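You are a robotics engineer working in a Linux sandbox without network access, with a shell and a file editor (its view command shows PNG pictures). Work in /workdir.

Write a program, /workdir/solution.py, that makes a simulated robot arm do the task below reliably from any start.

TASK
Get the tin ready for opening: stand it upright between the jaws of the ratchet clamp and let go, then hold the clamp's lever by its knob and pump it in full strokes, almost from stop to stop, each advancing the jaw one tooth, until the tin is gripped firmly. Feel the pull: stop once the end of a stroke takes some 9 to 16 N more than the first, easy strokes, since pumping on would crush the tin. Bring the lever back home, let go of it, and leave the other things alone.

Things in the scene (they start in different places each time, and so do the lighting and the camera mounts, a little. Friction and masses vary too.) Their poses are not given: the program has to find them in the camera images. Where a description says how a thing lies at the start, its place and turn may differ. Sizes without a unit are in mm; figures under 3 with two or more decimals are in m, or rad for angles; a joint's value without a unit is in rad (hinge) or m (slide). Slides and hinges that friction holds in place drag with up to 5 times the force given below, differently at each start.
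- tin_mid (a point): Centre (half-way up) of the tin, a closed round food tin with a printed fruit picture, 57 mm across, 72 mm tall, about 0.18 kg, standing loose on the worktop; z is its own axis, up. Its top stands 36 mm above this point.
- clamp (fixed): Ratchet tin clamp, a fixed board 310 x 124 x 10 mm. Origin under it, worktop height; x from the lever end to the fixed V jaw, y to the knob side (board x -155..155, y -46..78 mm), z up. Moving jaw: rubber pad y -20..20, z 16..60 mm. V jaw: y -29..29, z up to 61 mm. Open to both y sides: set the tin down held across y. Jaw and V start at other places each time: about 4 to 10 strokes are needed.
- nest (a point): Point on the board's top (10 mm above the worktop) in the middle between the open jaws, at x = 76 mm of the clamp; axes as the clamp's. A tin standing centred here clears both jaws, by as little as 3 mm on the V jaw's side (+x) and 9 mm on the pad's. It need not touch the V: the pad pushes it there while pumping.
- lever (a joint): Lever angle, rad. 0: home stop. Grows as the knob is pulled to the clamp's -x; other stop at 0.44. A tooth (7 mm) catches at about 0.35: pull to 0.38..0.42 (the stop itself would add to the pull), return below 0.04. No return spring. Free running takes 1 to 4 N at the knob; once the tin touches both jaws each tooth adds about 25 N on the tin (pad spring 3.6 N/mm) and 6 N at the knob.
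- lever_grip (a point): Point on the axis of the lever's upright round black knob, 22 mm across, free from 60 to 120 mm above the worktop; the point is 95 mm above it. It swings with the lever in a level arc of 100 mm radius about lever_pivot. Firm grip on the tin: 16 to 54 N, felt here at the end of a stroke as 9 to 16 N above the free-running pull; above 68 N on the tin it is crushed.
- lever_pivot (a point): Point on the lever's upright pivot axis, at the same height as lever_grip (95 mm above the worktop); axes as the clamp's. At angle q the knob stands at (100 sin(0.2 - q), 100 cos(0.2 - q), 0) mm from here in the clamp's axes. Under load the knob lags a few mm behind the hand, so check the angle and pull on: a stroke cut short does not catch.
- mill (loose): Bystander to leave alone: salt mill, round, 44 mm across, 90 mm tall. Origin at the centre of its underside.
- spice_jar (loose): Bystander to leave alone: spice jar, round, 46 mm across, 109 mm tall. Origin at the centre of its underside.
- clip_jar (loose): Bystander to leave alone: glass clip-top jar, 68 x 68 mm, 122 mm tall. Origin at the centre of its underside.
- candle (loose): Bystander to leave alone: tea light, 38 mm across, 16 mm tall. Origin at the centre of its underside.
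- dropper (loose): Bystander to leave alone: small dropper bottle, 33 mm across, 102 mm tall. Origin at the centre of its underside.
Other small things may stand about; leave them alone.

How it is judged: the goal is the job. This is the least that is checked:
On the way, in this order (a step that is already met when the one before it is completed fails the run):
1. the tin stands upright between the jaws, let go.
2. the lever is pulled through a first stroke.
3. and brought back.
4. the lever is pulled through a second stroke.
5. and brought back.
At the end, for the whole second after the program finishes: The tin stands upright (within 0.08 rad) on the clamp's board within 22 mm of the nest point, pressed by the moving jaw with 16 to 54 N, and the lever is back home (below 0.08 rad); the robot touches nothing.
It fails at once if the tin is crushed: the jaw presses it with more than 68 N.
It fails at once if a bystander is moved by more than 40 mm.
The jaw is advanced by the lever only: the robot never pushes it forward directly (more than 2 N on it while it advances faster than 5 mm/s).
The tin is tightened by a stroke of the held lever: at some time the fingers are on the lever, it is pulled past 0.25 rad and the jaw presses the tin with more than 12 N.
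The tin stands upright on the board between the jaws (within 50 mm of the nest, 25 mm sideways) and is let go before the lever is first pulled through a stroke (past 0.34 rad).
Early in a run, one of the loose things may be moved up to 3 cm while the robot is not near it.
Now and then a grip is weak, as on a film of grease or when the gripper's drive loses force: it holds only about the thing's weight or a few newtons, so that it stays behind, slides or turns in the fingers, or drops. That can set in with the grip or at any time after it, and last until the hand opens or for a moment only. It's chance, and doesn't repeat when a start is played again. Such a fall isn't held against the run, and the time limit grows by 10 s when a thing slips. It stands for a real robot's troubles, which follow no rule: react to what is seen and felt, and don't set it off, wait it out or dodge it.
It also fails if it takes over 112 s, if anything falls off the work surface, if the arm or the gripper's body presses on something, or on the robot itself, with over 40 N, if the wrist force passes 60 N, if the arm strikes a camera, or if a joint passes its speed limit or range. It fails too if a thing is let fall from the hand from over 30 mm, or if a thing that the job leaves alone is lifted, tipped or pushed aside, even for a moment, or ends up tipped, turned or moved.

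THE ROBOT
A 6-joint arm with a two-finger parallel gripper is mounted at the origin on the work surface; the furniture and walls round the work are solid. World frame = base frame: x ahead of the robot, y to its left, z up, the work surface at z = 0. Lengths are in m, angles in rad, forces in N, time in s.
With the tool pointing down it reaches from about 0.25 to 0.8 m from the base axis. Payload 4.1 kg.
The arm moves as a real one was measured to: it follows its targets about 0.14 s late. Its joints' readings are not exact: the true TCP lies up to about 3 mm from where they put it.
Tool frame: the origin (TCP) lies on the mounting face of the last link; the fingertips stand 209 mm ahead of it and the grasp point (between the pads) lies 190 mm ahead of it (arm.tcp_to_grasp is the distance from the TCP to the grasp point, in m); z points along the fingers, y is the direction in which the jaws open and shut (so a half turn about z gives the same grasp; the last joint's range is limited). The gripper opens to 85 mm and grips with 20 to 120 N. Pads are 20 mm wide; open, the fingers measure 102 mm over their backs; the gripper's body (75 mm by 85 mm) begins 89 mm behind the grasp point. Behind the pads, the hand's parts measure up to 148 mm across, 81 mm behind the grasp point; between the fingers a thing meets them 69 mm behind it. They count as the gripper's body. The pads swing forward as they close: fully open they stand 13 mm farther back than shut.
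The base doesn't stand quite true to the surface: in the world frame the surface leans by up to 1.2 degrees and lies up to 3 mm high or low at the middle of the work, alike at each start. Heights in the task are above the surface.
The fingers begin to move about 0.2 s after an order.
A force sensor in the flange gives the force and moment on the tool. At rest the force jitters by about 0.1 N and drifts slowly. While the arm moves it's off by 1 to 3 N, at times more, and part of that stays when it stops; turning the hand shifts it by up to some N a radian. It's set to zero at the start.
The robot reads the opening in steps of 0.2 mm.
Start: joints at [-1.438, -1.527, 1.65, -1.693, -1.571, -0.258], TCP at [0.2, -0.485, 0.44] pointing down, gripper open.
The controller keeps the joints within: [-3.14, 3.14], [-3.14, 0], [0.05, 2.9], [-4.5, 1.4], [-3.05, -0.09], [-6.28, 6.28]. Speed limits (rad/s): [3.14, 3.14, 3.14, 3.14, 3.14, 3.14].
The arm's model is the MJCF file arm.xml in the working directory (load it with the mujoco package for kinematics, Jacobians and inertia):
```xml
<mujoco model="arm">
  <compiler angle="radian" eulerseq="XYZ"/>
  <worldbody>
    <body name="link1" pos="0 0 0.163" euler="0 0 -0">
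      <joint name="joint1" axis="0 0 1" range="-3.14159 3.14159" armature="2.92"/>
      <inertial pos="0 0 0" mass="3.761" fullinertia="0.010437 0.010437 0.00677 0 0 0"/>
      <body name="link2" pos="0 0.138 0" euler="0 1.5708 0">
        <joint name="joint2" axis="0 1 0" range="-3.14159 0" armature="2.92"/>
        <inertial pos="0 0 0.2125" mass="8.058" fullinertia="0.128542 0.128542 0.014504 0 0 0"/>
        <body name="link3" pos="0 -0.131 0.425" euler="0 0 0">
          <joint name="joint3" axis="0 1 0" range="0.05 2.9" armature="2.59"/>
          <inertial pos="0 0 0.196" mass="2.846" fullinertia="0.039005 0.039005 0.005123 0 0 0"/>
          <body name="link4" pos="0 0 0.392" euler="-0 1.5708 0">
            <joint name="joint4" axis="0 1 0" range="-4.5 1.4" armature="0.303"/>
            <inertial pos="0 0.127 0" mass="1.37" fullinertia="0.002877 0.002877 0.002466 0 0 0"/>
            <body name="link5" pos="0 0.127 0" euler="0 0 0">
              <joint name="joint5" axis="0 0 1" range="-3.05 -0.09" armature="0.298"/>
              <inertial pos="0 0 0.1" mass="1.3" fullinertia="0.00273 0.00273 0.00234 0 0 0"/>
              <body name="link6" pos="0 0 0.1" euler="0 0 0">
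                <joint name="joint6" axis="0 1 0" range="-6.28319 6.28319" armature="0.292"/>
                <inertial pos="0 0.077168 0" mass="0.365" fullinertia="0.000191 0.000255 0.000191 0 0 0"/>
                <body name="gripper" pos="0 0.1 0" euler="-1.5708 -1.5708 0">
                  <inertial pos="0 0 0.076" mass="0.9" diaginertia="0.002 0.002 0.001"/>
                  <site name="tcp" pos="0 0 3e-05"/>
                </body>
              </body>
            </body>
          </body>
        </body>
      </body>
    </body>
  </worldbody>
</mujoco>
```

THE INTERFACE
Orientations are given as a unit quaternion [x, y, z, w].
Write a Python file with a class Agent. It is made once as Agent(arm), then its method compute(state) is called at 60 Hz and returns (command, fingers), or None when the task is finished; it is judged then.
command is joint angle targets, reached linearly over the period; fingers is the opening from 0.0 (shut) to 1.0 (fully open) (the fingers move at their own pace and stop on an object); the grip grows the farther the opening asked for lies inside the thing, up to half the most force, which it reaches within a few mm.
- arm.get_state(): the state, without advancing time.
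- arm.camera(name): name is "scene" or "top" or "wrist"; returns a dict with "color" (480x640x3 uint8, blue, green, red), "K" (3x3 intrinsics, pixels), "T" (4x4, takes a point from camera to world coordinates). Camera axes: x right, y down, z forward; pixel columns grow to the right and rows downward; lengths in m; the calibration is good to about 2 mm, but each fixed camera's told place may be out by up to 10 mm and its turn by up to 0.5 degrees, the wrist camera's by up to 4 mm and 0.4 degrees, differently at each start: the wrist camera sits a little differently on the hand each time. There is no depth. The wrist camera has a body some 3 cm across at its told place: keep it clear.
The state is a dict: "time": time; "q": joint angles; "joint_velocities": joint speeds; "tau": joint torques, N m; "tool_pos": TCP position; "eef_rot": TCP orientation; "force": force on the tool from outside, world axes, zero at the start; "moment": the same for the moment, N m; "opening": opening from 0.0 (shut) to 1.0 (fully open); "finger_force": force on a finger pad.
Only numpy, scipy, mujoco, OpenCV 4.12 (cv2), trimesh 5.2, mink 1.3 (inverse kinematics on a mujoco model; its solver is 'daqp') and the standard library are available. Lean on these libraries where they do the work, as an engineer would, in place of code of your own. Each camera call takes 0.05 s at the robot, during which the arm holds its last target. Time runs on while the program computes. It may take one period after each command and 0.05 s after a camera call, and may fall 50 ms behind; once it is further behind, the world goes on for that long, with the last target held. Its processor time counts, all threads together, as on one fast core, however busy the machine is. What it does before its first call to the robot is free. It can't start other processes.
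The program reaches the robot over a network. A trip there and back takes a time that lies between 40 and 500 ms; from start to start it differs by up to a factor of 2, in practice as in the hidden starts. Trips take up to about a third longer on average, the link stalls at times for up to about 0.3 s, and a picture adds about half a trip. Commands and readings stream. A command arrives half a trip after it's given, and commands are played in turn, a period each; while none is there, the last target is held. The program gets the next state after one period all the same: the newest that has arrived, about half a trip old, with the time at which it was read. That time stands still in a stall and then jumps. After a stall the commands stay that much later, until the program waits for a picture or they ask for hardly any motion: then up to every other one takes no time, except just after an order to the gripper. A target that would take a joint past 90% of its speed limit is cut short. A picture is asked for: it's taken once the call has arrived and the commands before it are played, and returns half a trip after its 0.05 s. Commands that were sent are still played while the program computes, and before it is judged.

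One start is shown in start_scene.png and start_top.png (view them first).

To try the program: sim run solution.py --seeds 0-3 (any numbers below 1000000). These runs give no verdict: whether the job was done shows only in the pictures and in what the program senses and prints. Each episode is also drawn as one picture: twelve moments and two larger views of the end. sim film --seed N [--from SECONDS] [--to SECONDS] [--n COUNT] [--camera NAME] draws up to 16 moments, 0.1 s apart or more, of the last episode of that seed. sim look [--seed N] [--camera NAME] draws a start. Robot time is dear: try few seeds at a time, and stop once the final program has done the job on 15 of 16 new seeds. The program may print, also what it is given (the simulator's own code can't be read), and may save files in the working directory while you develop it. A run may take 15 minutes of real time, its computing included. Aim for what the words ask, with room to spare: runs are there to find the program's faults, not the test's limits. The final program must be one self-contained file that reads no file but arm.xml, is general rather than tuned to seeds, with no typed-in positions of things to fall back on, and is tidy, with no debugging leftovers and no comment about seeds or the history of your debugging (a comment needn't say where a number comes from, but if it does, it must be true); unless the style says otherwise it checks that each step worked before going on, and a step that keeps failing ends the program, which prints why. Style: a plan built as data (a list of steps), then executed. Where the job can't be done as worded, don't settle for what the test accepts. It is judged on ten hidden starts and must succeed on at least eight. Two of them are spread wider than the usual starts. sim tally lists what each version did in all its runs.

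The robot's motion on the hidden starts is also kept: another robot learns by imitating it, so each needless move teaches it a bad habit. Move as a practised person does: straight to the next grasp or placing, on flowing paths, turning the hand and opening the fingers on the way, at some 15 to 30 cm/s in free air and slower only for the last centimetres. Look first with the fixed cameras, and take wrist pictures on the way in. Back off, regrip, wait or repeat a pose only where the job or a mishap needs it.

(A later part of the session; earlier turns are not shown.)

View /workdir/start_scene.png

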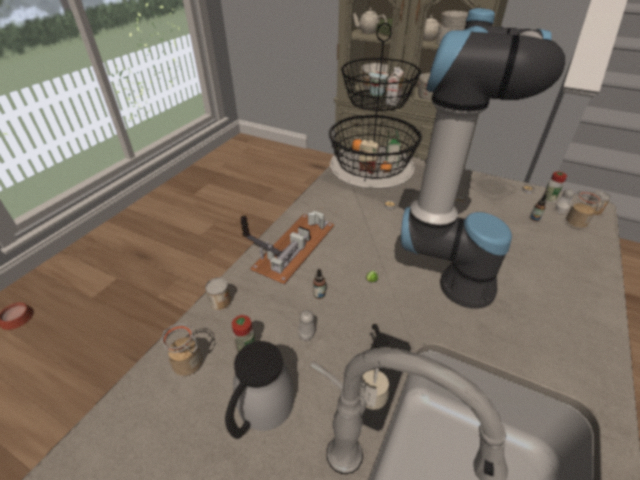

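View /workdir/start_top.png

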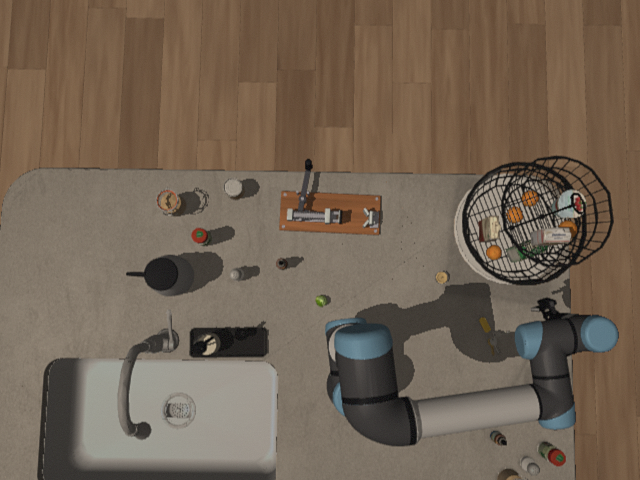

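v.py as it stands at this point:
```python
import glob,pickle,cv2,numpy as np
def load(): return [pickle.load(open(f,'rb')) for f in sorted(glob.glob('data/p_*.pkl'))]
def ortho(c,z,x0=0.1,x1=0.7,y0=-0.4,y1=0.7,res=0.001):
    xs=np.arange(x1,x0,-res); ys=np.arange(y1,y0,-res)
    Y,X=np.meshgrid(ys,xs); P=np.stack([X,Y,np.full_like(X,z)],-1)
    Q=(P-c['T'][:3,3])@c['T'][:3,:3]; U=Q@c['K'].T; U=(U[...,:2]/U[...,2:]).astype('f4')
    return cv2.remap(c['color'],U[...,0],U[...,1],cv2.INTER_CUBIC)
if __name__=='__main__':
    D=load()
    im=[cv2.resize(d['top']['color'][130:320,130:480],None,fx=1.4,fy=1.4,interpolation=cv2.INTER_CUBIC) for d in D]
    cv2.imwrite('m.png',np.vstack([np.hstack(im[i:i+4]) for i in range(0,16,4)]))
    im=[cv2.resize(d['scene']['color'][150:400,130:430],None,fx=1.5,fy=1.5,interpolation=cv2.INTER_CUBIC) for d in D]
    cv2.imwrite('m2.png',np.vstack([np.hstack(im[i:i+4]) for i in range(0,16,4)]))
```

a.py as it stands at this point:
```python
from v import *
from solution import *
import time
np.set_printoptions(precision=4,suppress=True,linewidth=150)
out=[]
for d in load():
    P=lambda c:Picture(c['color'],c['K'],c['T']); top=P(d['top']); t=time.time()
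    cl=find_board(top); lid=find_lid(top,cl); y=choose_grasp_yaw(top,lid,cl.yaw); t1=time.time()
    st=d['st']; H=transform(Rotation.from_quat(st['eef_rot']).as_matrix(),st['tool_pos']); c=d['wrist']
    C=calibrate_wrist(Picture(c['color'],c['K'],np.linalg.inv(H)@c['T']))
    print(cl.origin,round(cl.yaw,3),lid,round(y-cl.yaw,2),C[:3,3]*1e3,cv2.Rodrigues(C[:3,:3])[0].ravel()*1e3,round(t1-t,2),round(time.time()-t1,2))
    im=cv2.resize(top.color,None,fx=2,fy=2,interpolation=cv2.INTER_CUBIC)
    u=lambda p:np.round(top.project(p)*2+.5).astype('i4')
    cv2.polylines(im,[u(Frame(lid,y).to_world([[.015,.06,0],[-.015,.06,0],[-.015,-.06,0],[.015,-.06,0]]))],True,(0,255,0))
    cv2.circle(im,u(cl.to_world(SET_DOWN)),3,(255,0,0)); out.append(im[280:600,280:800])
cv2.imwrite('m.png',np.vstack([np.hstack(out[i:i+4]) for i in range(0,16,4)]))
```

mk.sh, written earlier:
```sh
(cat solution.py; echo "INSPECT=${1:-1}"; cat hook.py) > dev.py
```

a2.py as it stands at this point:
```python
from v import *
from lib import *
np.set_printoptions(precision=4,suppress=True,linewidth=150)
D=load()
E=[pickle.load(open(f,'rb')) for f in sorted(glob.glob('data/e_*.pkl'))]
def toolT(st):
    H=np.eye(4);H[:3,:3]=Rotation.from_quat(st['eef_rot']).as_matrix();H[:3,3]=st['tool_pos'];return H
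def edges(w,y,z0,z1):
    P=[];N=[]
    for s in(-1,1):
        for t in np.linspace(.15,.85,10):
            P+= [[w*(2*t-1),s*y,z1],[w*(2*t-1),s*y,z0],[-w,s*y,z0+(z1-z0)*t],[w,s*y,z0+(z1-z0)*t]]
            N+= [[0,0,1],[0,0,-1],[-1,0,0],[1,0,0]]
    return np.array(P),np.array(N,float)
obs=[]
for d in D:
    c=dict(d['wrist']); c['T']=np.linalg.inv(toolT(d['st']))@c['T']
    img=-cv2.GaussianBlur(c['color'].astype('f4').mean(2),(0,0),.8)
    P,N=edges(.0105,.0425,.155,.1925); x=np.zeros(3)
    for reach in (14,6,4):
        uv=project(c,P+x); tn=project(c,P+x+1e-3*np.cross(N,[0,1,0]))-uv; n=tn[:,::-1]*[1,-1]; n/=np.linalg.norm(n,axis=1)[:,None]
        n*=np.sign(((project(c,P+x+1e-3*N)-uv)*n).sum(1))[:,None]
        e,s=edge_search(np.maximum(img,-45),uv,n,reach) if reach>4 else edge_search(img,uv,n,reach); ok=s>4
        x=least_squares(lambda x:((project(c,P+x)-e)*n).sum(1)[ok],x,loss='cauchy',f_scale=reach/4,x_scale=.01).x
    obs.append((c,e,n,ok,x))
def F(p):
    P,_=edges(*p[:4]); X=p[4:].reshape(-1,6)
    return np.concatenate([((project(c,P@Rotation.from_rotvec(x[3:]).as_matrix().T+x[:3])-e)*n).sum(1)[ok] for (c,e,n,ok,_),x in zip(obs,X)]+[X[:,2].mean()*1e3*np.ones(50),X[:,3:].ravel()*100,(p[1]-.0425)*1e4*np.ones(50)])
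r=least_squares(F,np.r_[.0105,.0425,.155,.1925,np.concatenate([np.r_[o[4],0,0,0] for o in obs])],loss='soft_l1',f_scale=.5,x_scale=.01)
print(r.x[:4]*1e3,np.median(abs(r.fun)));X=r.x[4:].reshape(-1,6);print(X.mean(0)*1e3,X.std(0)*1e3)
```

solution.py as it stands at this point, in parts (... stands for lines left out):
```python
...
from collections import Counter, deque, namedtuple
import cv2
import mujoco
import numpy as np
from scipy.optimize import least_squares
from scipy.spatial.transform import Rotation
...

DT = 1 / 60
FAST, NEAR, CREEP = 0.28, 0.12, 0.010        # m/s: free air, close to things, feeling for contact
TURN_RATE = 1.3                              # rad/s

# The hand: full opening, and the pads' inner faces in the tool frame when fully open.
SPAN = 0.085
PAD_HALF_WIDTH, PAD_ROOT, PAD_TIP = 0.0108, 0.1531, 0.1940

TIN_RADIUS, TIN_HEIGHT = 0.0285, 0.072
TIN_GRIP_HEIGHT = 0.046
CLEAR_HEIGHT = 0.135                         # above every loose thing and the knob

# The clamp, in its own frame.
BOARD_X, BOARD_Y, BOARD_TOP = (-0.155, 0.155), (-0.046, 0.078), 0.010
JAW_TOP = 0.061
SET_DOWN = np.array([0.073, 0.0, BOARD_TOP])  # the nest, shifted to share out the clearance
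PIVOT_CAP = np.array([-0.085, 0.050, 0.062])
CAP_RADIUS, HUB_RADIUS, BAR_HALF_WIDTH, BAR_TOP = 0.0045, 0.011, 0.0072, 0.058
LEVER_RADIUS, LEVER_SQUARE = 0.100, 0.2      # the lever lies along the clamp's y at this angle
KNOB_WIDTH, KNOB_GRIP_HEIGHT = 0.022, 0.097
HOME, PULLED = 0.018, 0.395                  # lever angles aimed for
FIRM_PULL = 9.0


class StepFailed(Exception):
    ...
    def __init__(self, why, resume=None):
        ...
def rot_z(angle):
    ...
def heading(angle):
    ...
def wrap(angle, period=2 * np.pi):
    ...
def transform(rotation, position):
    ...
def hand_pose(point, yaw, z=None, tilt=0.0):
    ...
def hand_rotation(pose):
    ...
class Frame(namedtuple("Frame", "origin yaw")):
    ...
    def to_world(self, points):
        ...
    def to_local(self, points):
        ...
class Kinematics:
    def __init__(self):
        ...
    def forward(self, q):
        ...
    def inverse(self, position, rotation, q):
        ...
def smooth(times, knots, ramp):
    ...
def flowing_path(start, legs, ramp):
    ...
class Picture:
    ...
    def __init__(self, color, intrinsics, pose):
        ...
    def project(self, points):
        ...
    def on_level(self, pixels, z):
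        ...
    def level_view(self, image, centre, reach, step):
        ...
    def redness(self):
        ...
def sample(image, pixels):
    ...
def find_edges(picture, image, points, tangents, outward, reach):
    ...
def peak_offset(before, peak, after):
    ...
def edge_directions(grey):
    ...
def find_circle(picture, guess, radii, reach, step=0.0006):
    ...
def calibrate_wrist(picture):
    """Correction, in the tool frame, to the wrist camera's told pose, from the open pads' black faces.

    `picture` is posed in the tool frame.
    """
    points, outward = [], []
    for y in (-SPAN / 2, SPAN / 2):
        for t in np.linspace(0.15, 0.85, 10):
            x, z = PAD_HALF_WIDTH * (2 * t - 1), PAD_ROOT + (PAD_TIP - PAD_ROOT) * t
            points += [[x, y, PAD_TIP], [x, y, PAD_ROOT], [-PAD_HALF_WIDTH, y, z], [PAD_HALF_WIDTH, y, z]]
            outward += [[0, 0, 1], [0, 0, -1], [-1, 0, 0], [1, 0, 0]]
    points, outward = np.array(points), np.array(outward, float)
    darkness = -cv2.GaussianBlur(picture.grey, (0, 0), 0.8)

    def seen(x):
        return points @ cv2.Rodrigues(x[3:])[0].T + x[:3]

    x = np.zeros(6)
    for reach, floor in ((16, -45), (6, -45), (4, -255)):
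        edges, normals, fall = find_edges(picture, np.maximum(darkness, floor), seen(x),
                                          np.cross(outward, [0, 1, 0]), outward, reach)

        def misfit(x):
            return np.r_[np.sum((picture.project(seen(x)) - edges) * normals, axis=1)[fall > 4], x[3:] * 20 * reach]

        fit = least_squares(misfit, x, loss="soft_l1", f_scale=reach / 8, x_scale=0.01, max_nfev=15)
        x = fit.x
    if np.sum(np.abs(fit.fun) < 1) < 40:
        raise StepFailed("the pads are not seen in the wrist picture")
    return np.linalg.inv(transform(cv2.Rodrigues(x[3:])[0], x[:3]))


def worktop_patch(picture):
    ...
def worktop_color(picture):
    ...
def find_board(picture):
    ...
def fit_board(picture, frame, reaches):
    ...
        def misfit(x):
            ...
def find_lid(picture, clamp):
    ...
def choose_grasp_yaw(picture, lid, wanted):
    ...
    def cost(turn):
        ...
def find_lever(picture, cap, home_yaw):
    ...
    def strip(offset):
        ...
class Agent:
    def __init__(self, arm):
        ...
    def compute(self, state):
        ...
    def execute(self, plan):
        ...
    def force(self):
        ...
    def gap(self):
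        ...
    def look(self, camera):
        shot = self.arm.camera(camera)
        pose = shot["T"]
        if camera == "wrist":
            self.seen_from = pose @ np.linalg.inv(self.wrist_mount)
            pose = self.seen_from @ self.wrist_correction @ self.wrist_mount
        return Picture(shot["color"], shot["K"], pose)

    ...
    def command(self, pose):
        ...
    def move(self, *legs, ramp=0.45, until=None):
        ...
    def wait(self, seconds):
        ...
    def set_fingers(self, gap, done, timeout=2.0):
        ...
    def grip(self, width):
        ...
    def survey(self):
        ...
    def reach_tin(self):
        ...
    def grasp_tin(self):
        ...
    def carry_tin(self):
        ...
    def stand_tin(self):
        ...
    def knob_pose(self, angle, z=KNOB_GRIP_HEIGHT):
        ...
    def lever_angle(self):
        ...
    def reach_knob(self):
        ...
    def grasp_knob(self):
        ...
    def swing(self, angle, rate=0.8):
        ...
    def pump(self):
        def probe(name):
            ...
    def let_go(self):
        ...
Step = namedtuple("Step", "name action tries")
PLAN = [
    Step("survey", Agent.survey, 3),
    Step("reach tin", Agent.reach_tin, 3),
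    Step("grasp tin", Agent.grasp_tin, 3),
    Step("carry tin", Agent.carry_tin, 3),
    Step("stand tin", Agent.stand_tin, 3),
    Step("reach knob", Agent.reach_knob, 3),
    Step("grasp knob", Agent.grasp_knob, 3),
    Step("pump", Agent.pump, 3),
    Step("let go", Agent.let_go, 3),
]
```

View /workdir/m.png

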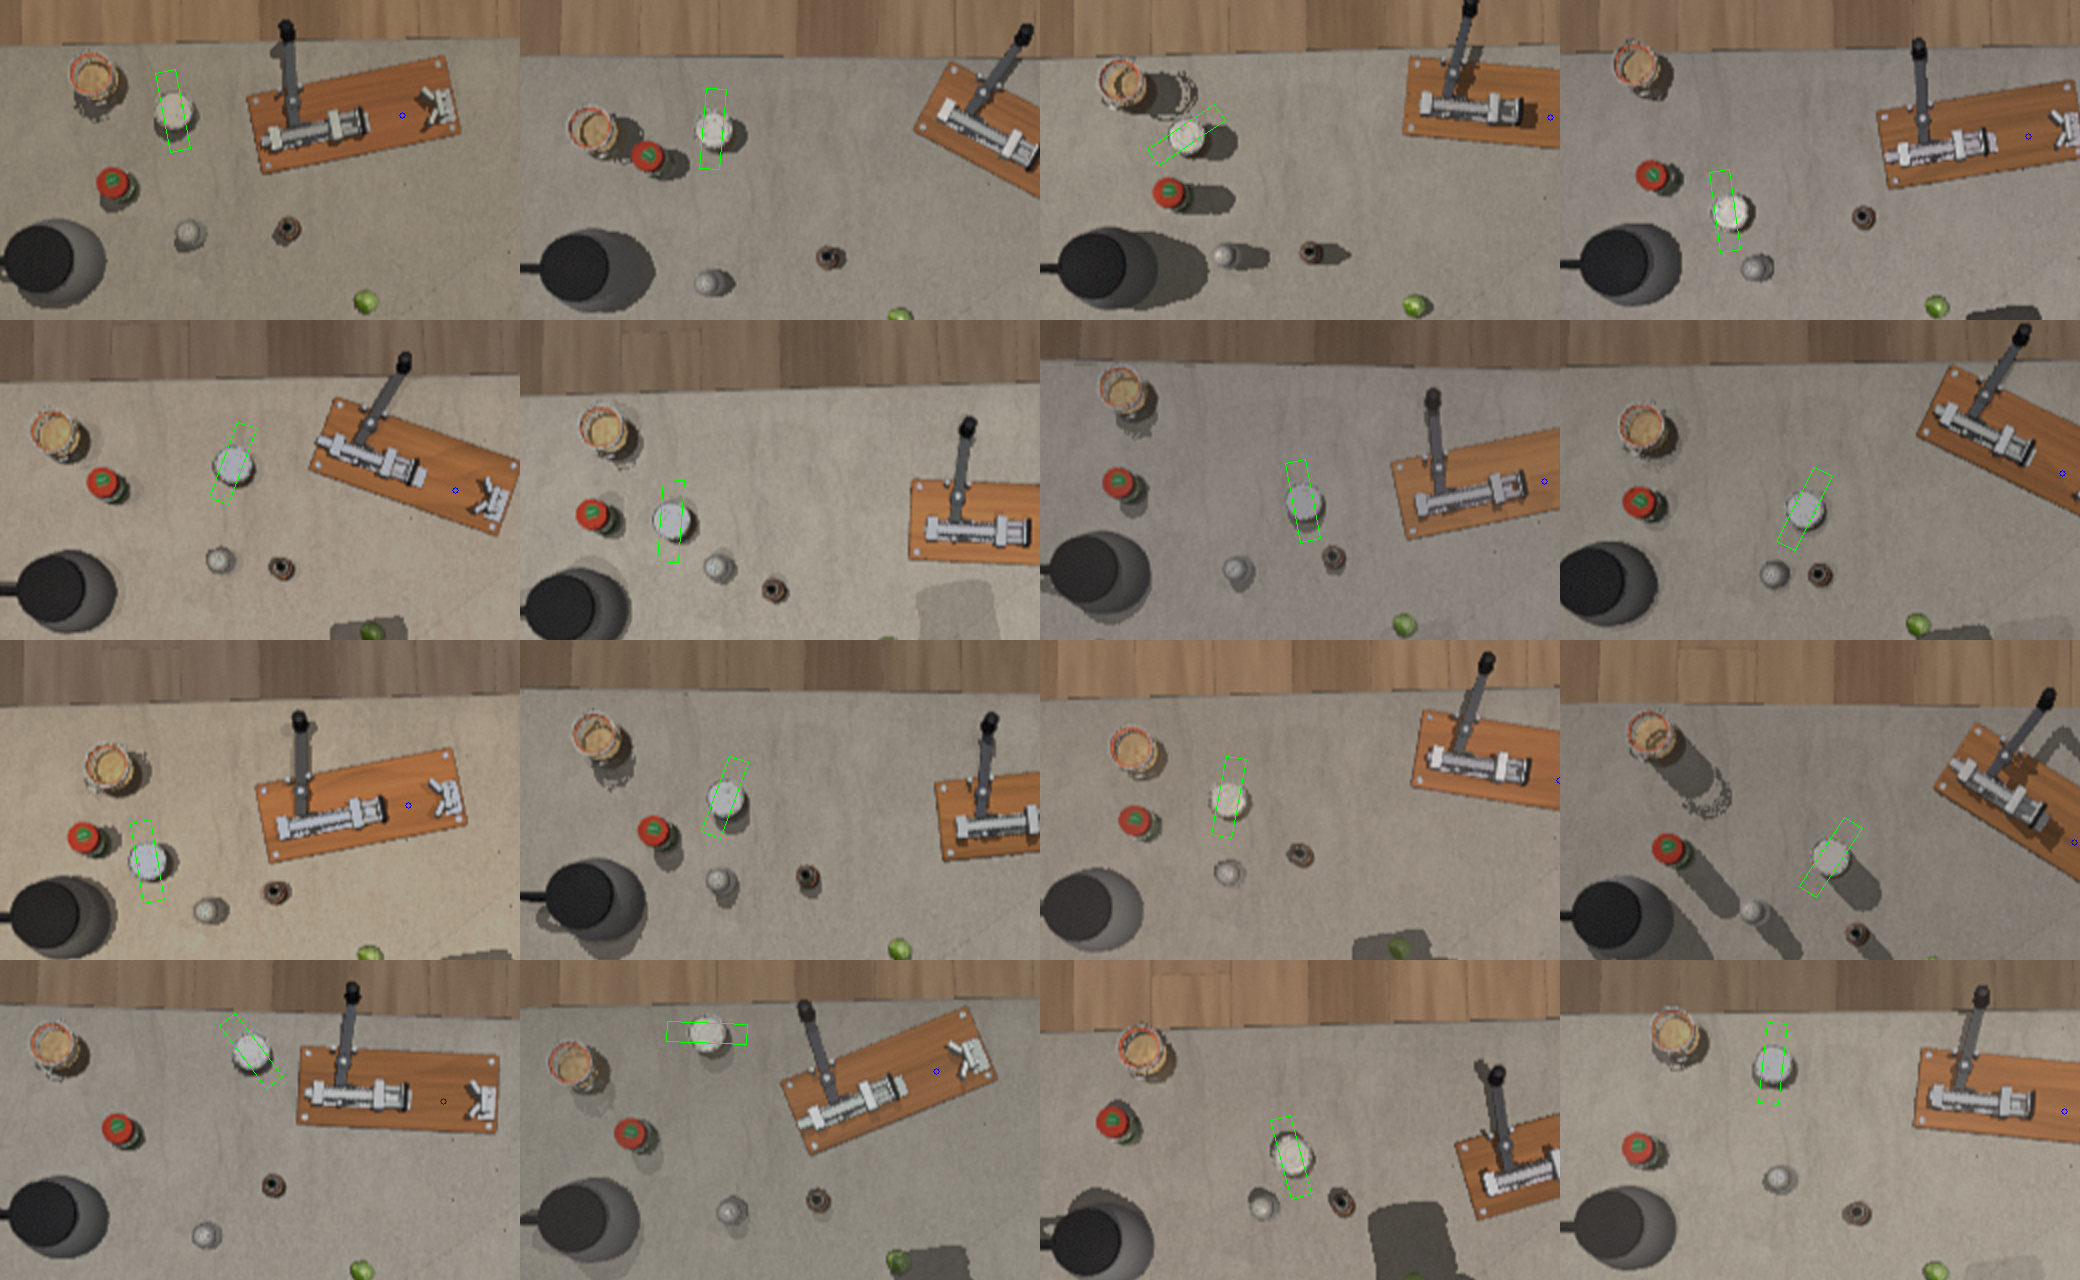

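```bash
cd /workdir; sh mk.sh; sim run dev.py --seeds 1
```

```text
seed 1: ran (36.03 s)
  peaks (forces smoothed over 0.04 s; joint_speed as a share of its limit): {'wrist_N': 55.44, 'joint_speed': 0.48}
  printed:
    lid [0.5614 0.3653 0.072 ] 0.7546021 [ 0.0344 -0.0228  0.    ]
    held [ 0.0009  0.0011 -0.046 ] 0.8166418 Frame(origin=array([ 0.5172,  0.1047, -0.0004]), yaw=np.float64(-1.3410058757564858)) Frame(origin=array([0.5113, 0.1215, 0.    ]), yaw=np.float64(-1.386826615366469))
    touched True -0.0007500000000000007
    stood [ 0.0718 -0.0005  0.082 ] 0.8355852
    lever [-0.0798  0.0554  0.062 ] 0.06430819496512427
    grip 0.018 0.0037 [-6.6002  2.3197  4.0326] [-0.2542 -0.4538  0.    ] 0.019088173302107728
    pull 0.39 0.3592 [13.6258 -3.1342 -6.0898] [0.6928 0.3861 0.    ] 0.019088173302107728
    more 0.426 0.361 [ 13.2473 -22.731   -8.5988] [0.3673 0.7379 0.    ] 0.019088173302107728
    more 0.46 0.3631 [ 10.3353 -41.0518 -11.1415] [0.7539 1.2418 0.    ] 0.019088173302107728
    home 0.018 -0.0069 [-14.6127  -6.6105   7.8805] [-0.1527 -0.3243  0.    ] 0.019088173302107728
    pull 0.39 0.3495 [ 6.7875 -6.8418 -3.6017] [0.7003 0.4536 0.    ] 0.019088173302107728
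    more 0.436 0.3615 [  9.3014 -28.1326  -7.9654] [0.601  0.9005 0.    ] 0.019088173302107728
    more 0.469 0.364 [  9.0231 -46.3081 -11.2182] [0.6942 1.3055 0.    ] 0.019088173302107728
    home 0.018 -0.007 [-15.1108  -7.6824   8.0035] [-0.064  -0.2926  0.    ] 0.019088173302107728
    pull 0.39 0.3419 [ 6.298  -7.878  -3.4096] [0.6315 0.4478 0.    ] 0.019088173302107728
    more 0.443 0.3616 [  8.6894 -32.4136  -8.6091] [0.5929 0.9896 0.    ] 0.019088173302107728
    more 0.477 0.3632 [  8.3098 -50.2712 -11.7868] [0.6225 1.4157 0.    ] 0.019088173302107728
    home 0.018 -0.0069 [-14.8559  -7.3427   7.9004] [-0.1833 -0.2985  0.    ] 0.019088173302107728
    data/r_1799217385.55.pkl
seed 1 drawn, picture: /workdir/pics/film_19_1.png
1 run
```

```bash
cd /workdir; cat lib.py > explore.py; cat >> explore.py <<'E'
import pickle,time
class Agent(Base):
    def snap(s,name,cams=('wrist',),w=.3):
        yield from s.wait(w)
        for c in cams: s.pics[name+'_'+c]=dict(s.arm.camera(c),st=s.arm.get_state(),pose=s.pose)
    def run(s):
        s.pics={}
        yield from s.snap('start',('top','wrist'),0)
        top=s.pics['start_top']; o,a=coarse_clamp(top); R=rot_z(a)
        yield from s.move(([.24,-.22,.25,a],.3),([*o[:2],.22,a],.3))
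        for i,(x,y,z,t) in enumerate([(0,0,.22,0),(.075,0,.15,0),(-.1,0,.17,0),(0,.12,.25,0),(0,-.08,.25,0),(-.06,.12,.18,-1.57),(0,.0,.25,-1.57),(-.05,0,.2,-3.14),(0,0,.2,-.8),(0,0,.22,1.57)]):
            p=o+R@[x,y,z]
            yield from s.move(([*p,a+t],.3))
            yield from s.snap(f'v{i}')
        pickle.dump(dict(pics=s.pics,log=np.array(s.log),o=o,a=a),open(f'data/c_{time.time():.3f}.pkl','wb'))
E
sim run explore.py --seeds 3-4
cat > cal.py <<'E'
from v import *
from solution import *
np.set_printoptions(precision=4,suppress=True,linewidth=150)
for f in sorted(glob.glob('data/c_*.pkl')):
    e=pickle.load(open(f,'rb')); P=lambda c:Picture(c['color'],c['K'],c['T'])
    cl=find_board(P(e['pics']['start_top'])); print('top',cl)
    Hof=lambda st:transform(Rotation.from_quat(st['eef_rot']).as_matrix(),st['tool_pos'])
    c=e['pics']['start_wrist']; M=np.linalg.inv(Hof(c['st']))@c['T']; K=c['K']
    C=calibrate_wrist(Picture(c['color'],K,M)); print('pads',C[:3,3]*1e3,cv2.Rodrigues(C[:3,:3])[0].ravel()*1e3)
    F=np.array([[.144,-.035,.011],[.144,.067,.011],[-.144,-.035,.011],[-.144,.067,.011],[-.085,.047,.062]])
    obs=[]
    for i in range(10):
        c=e['pics'][f'v{i}_wrist']; p=P(c)
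        try: fr=fit_board(p,cl,(45,12,4))
        except StepFailed: pass
        for j,x in enumerate(F):
            w,s=find_circle(p,fr.to_world(x),(.0045,) if j==4 else (.005,),.007,.0005)
            if s>.75: obs.append((c['T']@np.linalg.inv(M),j,p.project(w)))
    def res(x,mode):
        X=transform(cv2.Rodrigues(x[3:6])[0],x[:3]); W=x[8:].reshape(5,3); r=[]
        for H,j,u in obs:
            q=(np.linalg.inv(H@X@M)@np.r_[W[j],1])[:3]; n=q[:2]/q[2]; n=n*(1+mode*(x[6]+x[7]*n@n)); r.append(n*K[0,0]+K[:2,2]-u)
        return np.r_[np.ravel(r),x[2]*300]
    for mode in (0,1):
        r=least_squares(res,np.r_[np.zeros(8),cl.to_world(F).ravel()],args=(mode,),loss='soft_l1',f_scale=.5,x_scale=.01); W=r.x[8:].reshape(5,3)
        d=W[0]+W[1]-W[2]-W[3]; yaw=np.arctan2(d[1],d[0]); d2=W[1]+W[3]-W[0]-W[2]; n=np.cross(d,d2); n/=np.linalg.norm(n)
        print(len(obs),r.x[:8]*1e3,np.sqrt(np.mean(r.fun**2)),'yaw',yaw,'normal',n)
        Rb=np.c_[d/np.linalg.norm(d),np.cross(n,d/np.linalg.norm(d)),n]
        print((W-W[:4].mean(0))@Rb+[0,.016,.011],W[:4].mean(0))
E
python3 cal.py
cat > pl.py <<'E'
import pickle,glob,sys,numpy as np,cv2
def run(k=-1): return pickle.load(open(sorted(glob.glob('data/r_*.pkl'))[k],'rb'))
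def plot(t,rows,name='m2.png',W=1800,H=220):
    out=[]
    for title,Y in rows:
        Y=np.array(Y).reshape(len(t),-1); im=np.full((H,W,3),255,'u1'); lo,hi=Y.min(),Y.max()+1e-9
        fy=lambda y:(H-10-(y-lo)/(hi-lo)*(H-25)); fx=lambda x:50+(x-t[0])/(t[-1]-t[0]+1e-9)*(W-60)
        for y in np.linspace(lo,hi,5): cv2.line(im,(50,int(fy(y))),(W,int(fy(y))),(225,)*3); cv2.putText(im,f'{y:.3g}',(0,int(fy(y))),0,.4,(0,0,0))
        for x in range(int(t[0])+1,int(t[-1])+1): cv2.line(im,(int(fx(x)),0),(int(fx(x)),H),(225,)*3); cv2.putText(im,str(x),(int(fx(x)),H-2),0,.35,(0,0,0))
        for y,c in zip(Y.T,[(0,0,255),(0,150,0),(255,0,0),(0,0,0)]): cv2.polylines(im,[np.c_[fx(t),fy(y)].astype('i4')],False,c,1)
        cv2.putText(im,title,(60,12),0,.5,(0,0,0)); out.append(im)
    cv2.imwrite(name,np.vstack(out))
if __name__=='__main__':
    r=run(int(sys.argv[1])); L=np.array(r['log'])
    if len(sys.argv)>2: L=L[(L[:,0]>float(sys.argv[2]))&(L[:,0]<float(sys.argv[3]))]
    y=L[:,9]; F=L[:,10:13]; c,s=np.cos(y),np.sin(y)
    plot(L[:,0],[('z cmd/act',L[:,[3,8]]),('yaw',np.c_[L[:,4],np.unwrap(y)]),('F hand x,y,z',np.c_[c*F[:,0]+s*F[:,1],-s*F[:,0]+c*F[:,1],F[:,2]]),('M',L[:,13:16]),('gap,ff,cmd',L[:,16:19])])
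    S=[s['color'] for s in r['shots'] if s['name']=='wrist'][1:]; S=S[:8]+S[-1:]; S+=[S[0]*0]*(9-len(S))
    cv2.imwrite('m.png',np.vstack([np.hstack(S[i:i+3]) for i in (0,3,6)]))
E
python3 pl.py -1
```

View /workdir/m.png

View /workdir/m2.png

```text
seed 3: ran (24.22 s)
  peaks (forces smoothed over 0.04 s; joint_speed as a share of its limit): {'wrist_N': 1.23, 'joint_speed': 0.48}
seed 4: ran (23.98 s)
  peaks (forces smoothed over 0.04 s; joint_speed as a share of its limit): {'wrist_N': 1.23, 'joint_speed': 0.51}
seed 3 drawn, picture: /workdir/pics/film_21_3.png
seed 4 drawn, picture: /workdir/pics/film_21_4.png
2 run
top Frame(origin=array([ 0.4068, -0.0898,  0.    ]), yaw=np.float64(-1.650985703978678))
pads [-2.6198 -3.7004 -3.2627] [-11.6584   3.9737  -4.862 ]
33 [   0.0917   -2.7596   -0.005    -4.9095   -0.4026   22.8526   27.0878 -172.2257] 0.2679454155379001 yaw -1.644066493193949 normal [-0.0127  0.0084  0.9999]
[[ 0.1424 -0.0341  0.0112]
 [ 0.1425  0.0661  0.0108]
 [-0.1424 -0.0342  0.0108]
 [-0.1425  0.0662  0.0112]
 [-0.0862  0.0478  0.0564]] [ 0.4351 -0.0995  0.0101]
33 [-0.0124 -2.8272 -0.0053 -5.0943 -0.8154 22.7984 -2.3926 -2.4849] 0.2652295033385498 yaw -1.6440555011625797 normal [-0.0133  0.0083  0.9999]
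[[ 0.1424 -0.0341  0.0112]
 [ 0.1425  0.0661  0.0108]
 [-0.1424 -0.0341  0.0108]
 [-0.1425  0.0661  0.0112]
 [-0.0862  0.0479  0.0563]] [ 0.4351 -0.0995  0.0111]
top Frame(origin=array([0.4982, 0.0115, 0.    ]), yaw=np.float64(-1.4209403979007942))
pads [-1.6538 -3.5569  2.0383] [-10.8908   1.0924  -6.341 ]
36 [  0.4088  -2.4916  -0.0029  -5.1807  -0.0301  19.6469 -48.9951  15.5119] 0.2530490393684937 yaw -1.4235803926198773 normal [-0.0169  0.0091  0.9998]
[[ 0.1424 -0.0342  0.0113]
 [ 0.1424  0.0662  0.0107]
 [-0.1424 -0.0341  0.0107]
 [-0.1424  0.0661  0.0113]
 [-0.0862  0.0478  0.0567]] [0.516  0.0208 0.0158]
36 [  0.3448  -2.7422  -0.0028  -5.8675  -1.1543  19.5725  -3.0592 -10.7649] 0.24138031950977584 yaw -1.4236941538184522 normal [-0.0191  0.0086  0.9998]
[[ 0.1423 -0.0342  0.0112]
 [ 0.1423  0.0662  0.0108]
 [-0.1424 -0.0341  0.0108]
 [-0.1423  0.0661  0.0112]
 [-0.0861  0.0479  0.0563]] [0.516  0.0208 0.0178]
```

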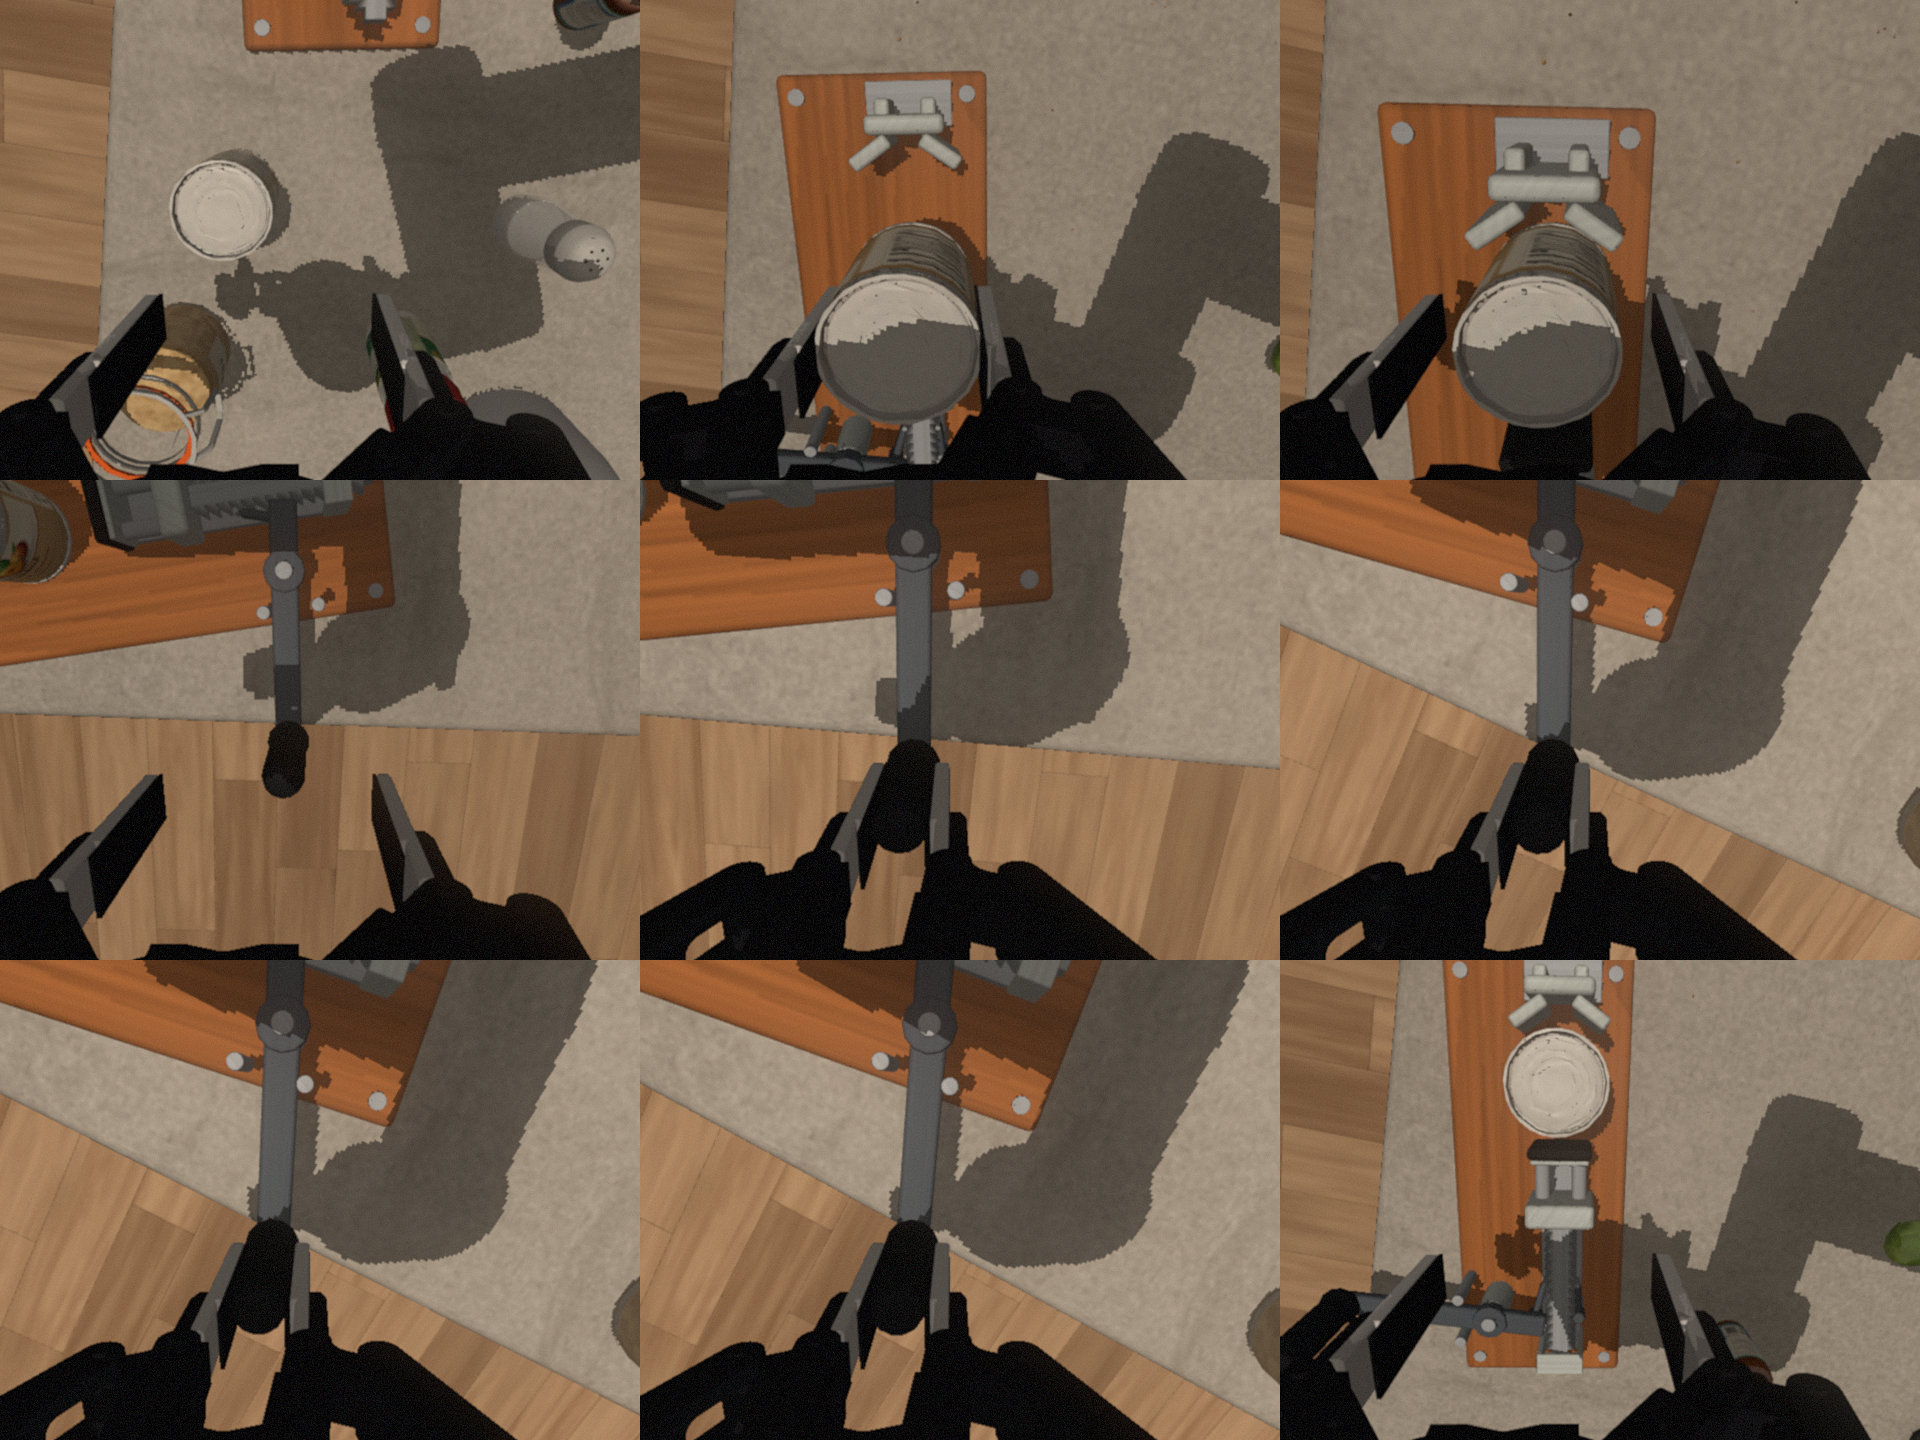

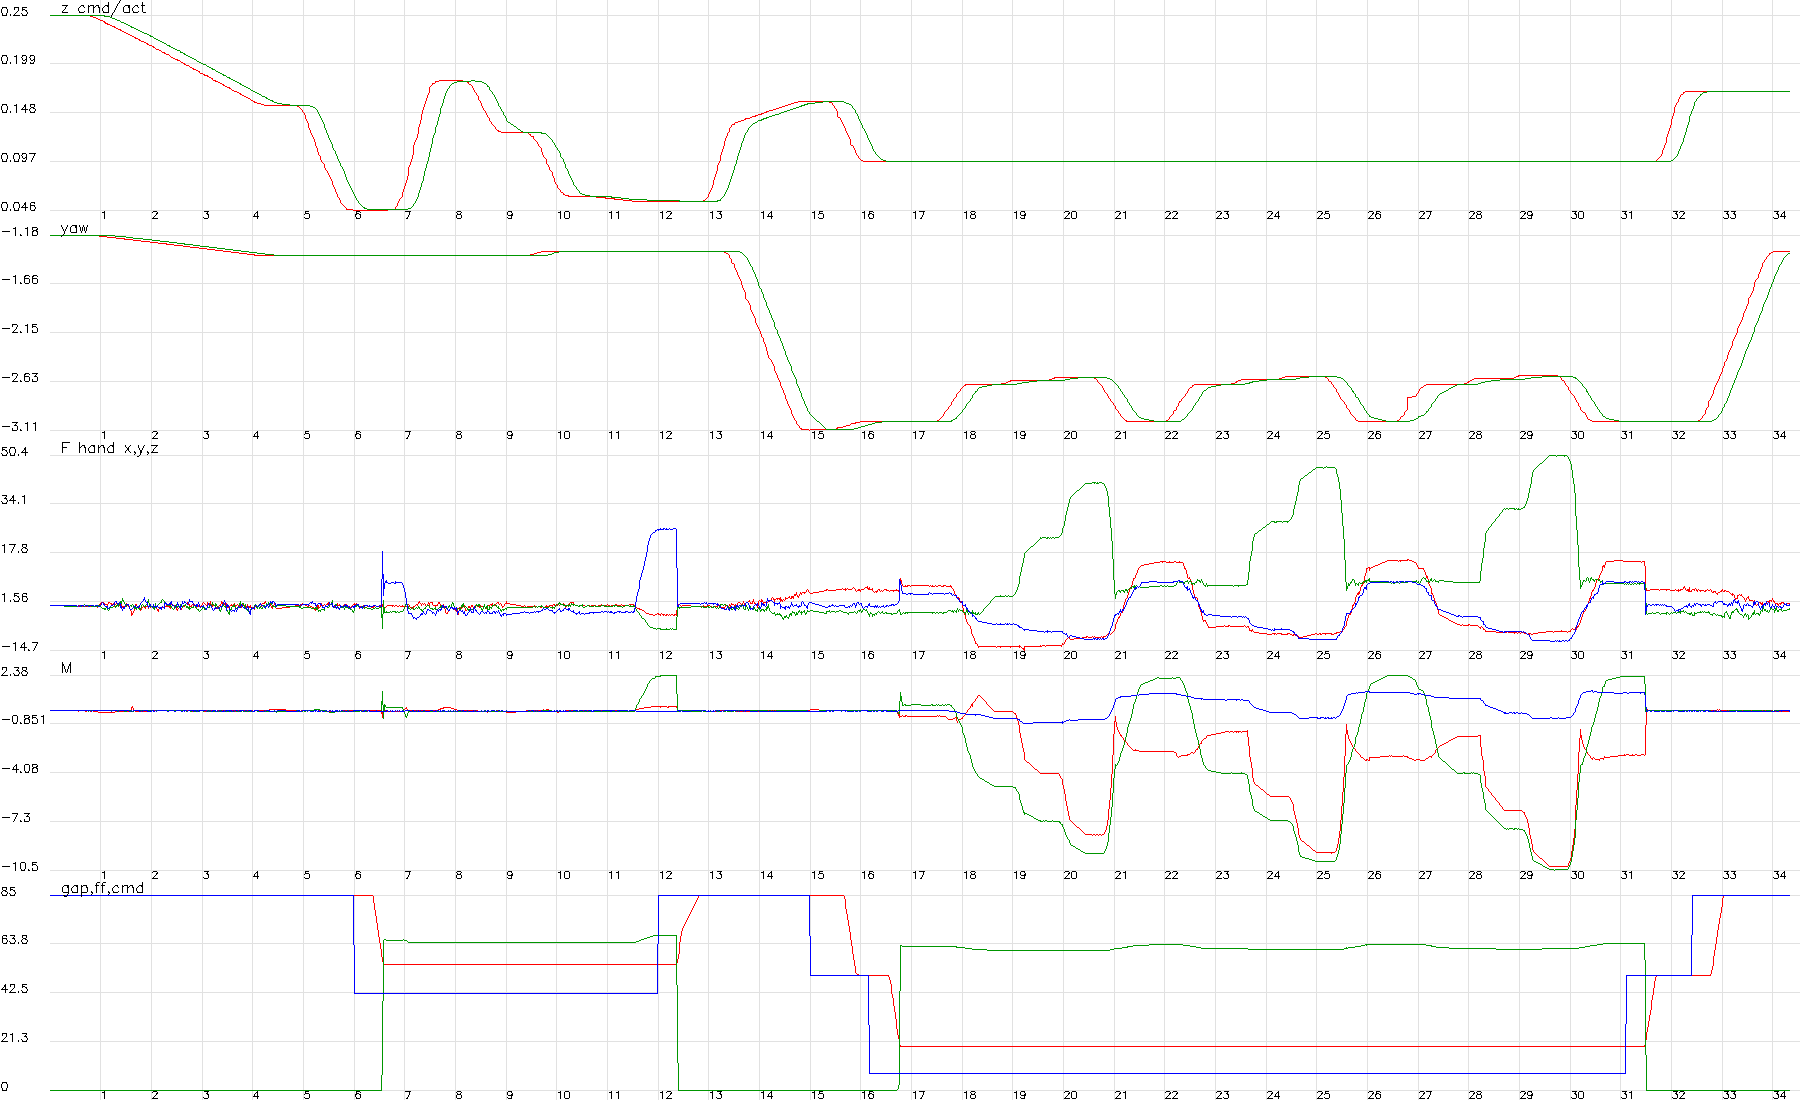

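```bash
cd /workdir; python3 - <<'E'
s=open('solution.py').read()
s=s.replace("PIVOT_CAP = np.array([-0.085, 0.050, 0.062])","PIVOT_CAP = np.array([-0.0862, 0.0478, 0.0565])").replace("0.0072, 0.058","0.0074, 0.053")
s=s.replace("    return np.linalg.inv(transform(cv2.Rodrigues(x[3:])[0], x[:3]))","    return points.mean(axis=0) + [PAD_SHIFT, 0, 0] - seen(x).mean(axis=0)")
s=s.replace("0.1531, 0.1940\n","0.1531, 0.1940\nPAD_SHIFT = 0.0013\n")
open('solution.py','w').write(s)
E
cat > a.py <<'E'
from v import *
from pl import run
from solution import *
np.set_printoptions(precision=4,suppress=True,linewidth=150)
r=run(-1); S=[s for s in r['shots'] if s['name']=='wrist']; M=r['wrist_mount']
t=calibrate_wrist(Picture(S[0]['color'],S[0]['K'],M)); C=transform(rot_z(.023),rot_z(.023)@t); print(t)
P=lambda c:Picture(c['color'],c['K'],c['T']@np.linalg.inv(M)@C@M)
cl=fit_board(P(S[2]),Frame(*r['coarse']),(45,12,4)); print(cl,r['coarse'])
print(fit_board(P(S[3]),cl,(12,4)),fit_board(P(S[-1]),cl,(12,4)))
hy=cl.yaw+np.pi/2-.2
for s in S[4:]:
    cap,y=find_lever(P(s),cl.to_world(PIVOT_CAP),hy); print(cl.to_local(cap),round(y-hy,4),round(s['pose'][3]+np.pi-hy,4))
p=P(S[2]); H=S[2]['T']@np.linalg.inv(M); hand=H[:3,3]+H[:3,2]*.19
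for dz in np.arange(-12,9,2):
    print(dz,*[(Frame(hand,S[2]['pose'][3]).to_local(a)[:2]*1e3).round(1).tolist()+[round(float(b),2)] for a,b in [find_circle(p,hand+[0,0,.026+dz*1e-3],rr,.012,.0004) for rr in ((.0285,),(.0285,.0268,.025))]])
def view(p,cl,z):
    X,Y=np.meshgrid(np.arange(-.12,.16,.0002),np.arange(.035,-.035,-.0002)); W=cl.to_world(np.dstack([X,Y,0*X+z]))
    im=np.nan_to_num(sample(p.color.astype('f4'),p.project(W))); im=(np.sqrt(im/255)*270).clip(0,255).astype('u1')
    for x in range(-120,160,10): cv2.line(im,((x+120)*5,0),((x+120)*5,12),(0,255,0)); cv2.putText(im,str(x),((x+120)*5-8,25),0,.35,(0,255,0))
    return im
e=pickle.load(open(sorted(glob.glob('data/e_*.pkl'))[0],'rb'))
p0=P(e['pics']['nest200_wrist'])
cv2.imwrite('m.png',np.vstack([view(p0,fit_board(p0,cl,(12,4)),.06),view(P(S[-1]),fit_board(P(S[-1]),cl,(12,4)),.06),view(P(S[4]),cl,.06)]))
E
python3 a.py
```

View /workdir/m.png

```text
[0.0019 0.0007 0.0012]
Frame(origin=array([0.5221, 0.1043, 0.0005]), yaw=np.float64(-1.385252632175408)) (array([0.5113, 0.1215, 0.    ]), np.float64(-1.386826615366469))
Frame(origin=array([0.5216, 0.1046, 0.0009]), yaw=np.float64(-1.3845689046421428)) Frame(origin=array([ 0.5226,  0.1045, -0.0003]), yaw=np.float64(-1.3852490468988492))
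[-0.0853  0.0459  0.0565] 0.064 0.0442
[-0.086   0.0455  0.0565] 0.0712 0.1266
[-0.0862  0.0455  0.0565] 0.4257 0.4986
[-0.0866  0.0454  0.0565] 0.4281 0.5344
[-0.0871  0.0457  0.0565] 0.4281 0.5684
[-0.0861  0.0457  0.0565] 0.0615 0.1266
[-0.0862  0.0455  0.0565] 0.4175 0.4986
[-0.0867  0.0456  0.0565] 0.4283 0.5441
[-0.0871  0.0457  0.0565] 0.4298 0.5776
[-0.0862  0.0458  0.0565] 0.0605 0.1266
[-0.0863  0.0455  0.0565] 0.4079 0.4986
[-0.0868  0.0456  0.0565] 0.4284 0.5517
[-0.0871  0.0457  0.0565] 0.4323 0.5851
[-0.0862  0.0457  0.0565] 0.0603 0.1266
[-0.0867  0.0475  0.0565] 0.0955 1.815
-12 [-2.5, 2.4, 0.69] [-2.0, 2.4, 0.4]
-10 [-1.4, 2.2, 0.73] [-1.2, 2.1, 0.45]
-8 [-2.3, -0.3, 0.7] [-0.3, 1.3, 0.48]
-6 [-0.9, -0.6, 0.7] [0.4, 1.2, 0.51]
-4 [-0.1, 1.3, 0.77] [0.8, 1.2, 0.55]
-2 [1.1, 1.3, 0.83] [1.5, 1.3, 0.6]
0 [2.1, 0.9, 0.82] [2.4, 0.9, 0.63]
2 [2.9, 0.6, 0.77] [3.1, 0.5, 0.65]
4 [5.6, -0.2, 0.7] [5.6, -0.3, 0.65]
6 [6.7, -0.5, 0.66] [6.5, -0.6, 0.65]
8 [8.7, -0.4, 0.57] [7.8, -0.1, 0.62]
```

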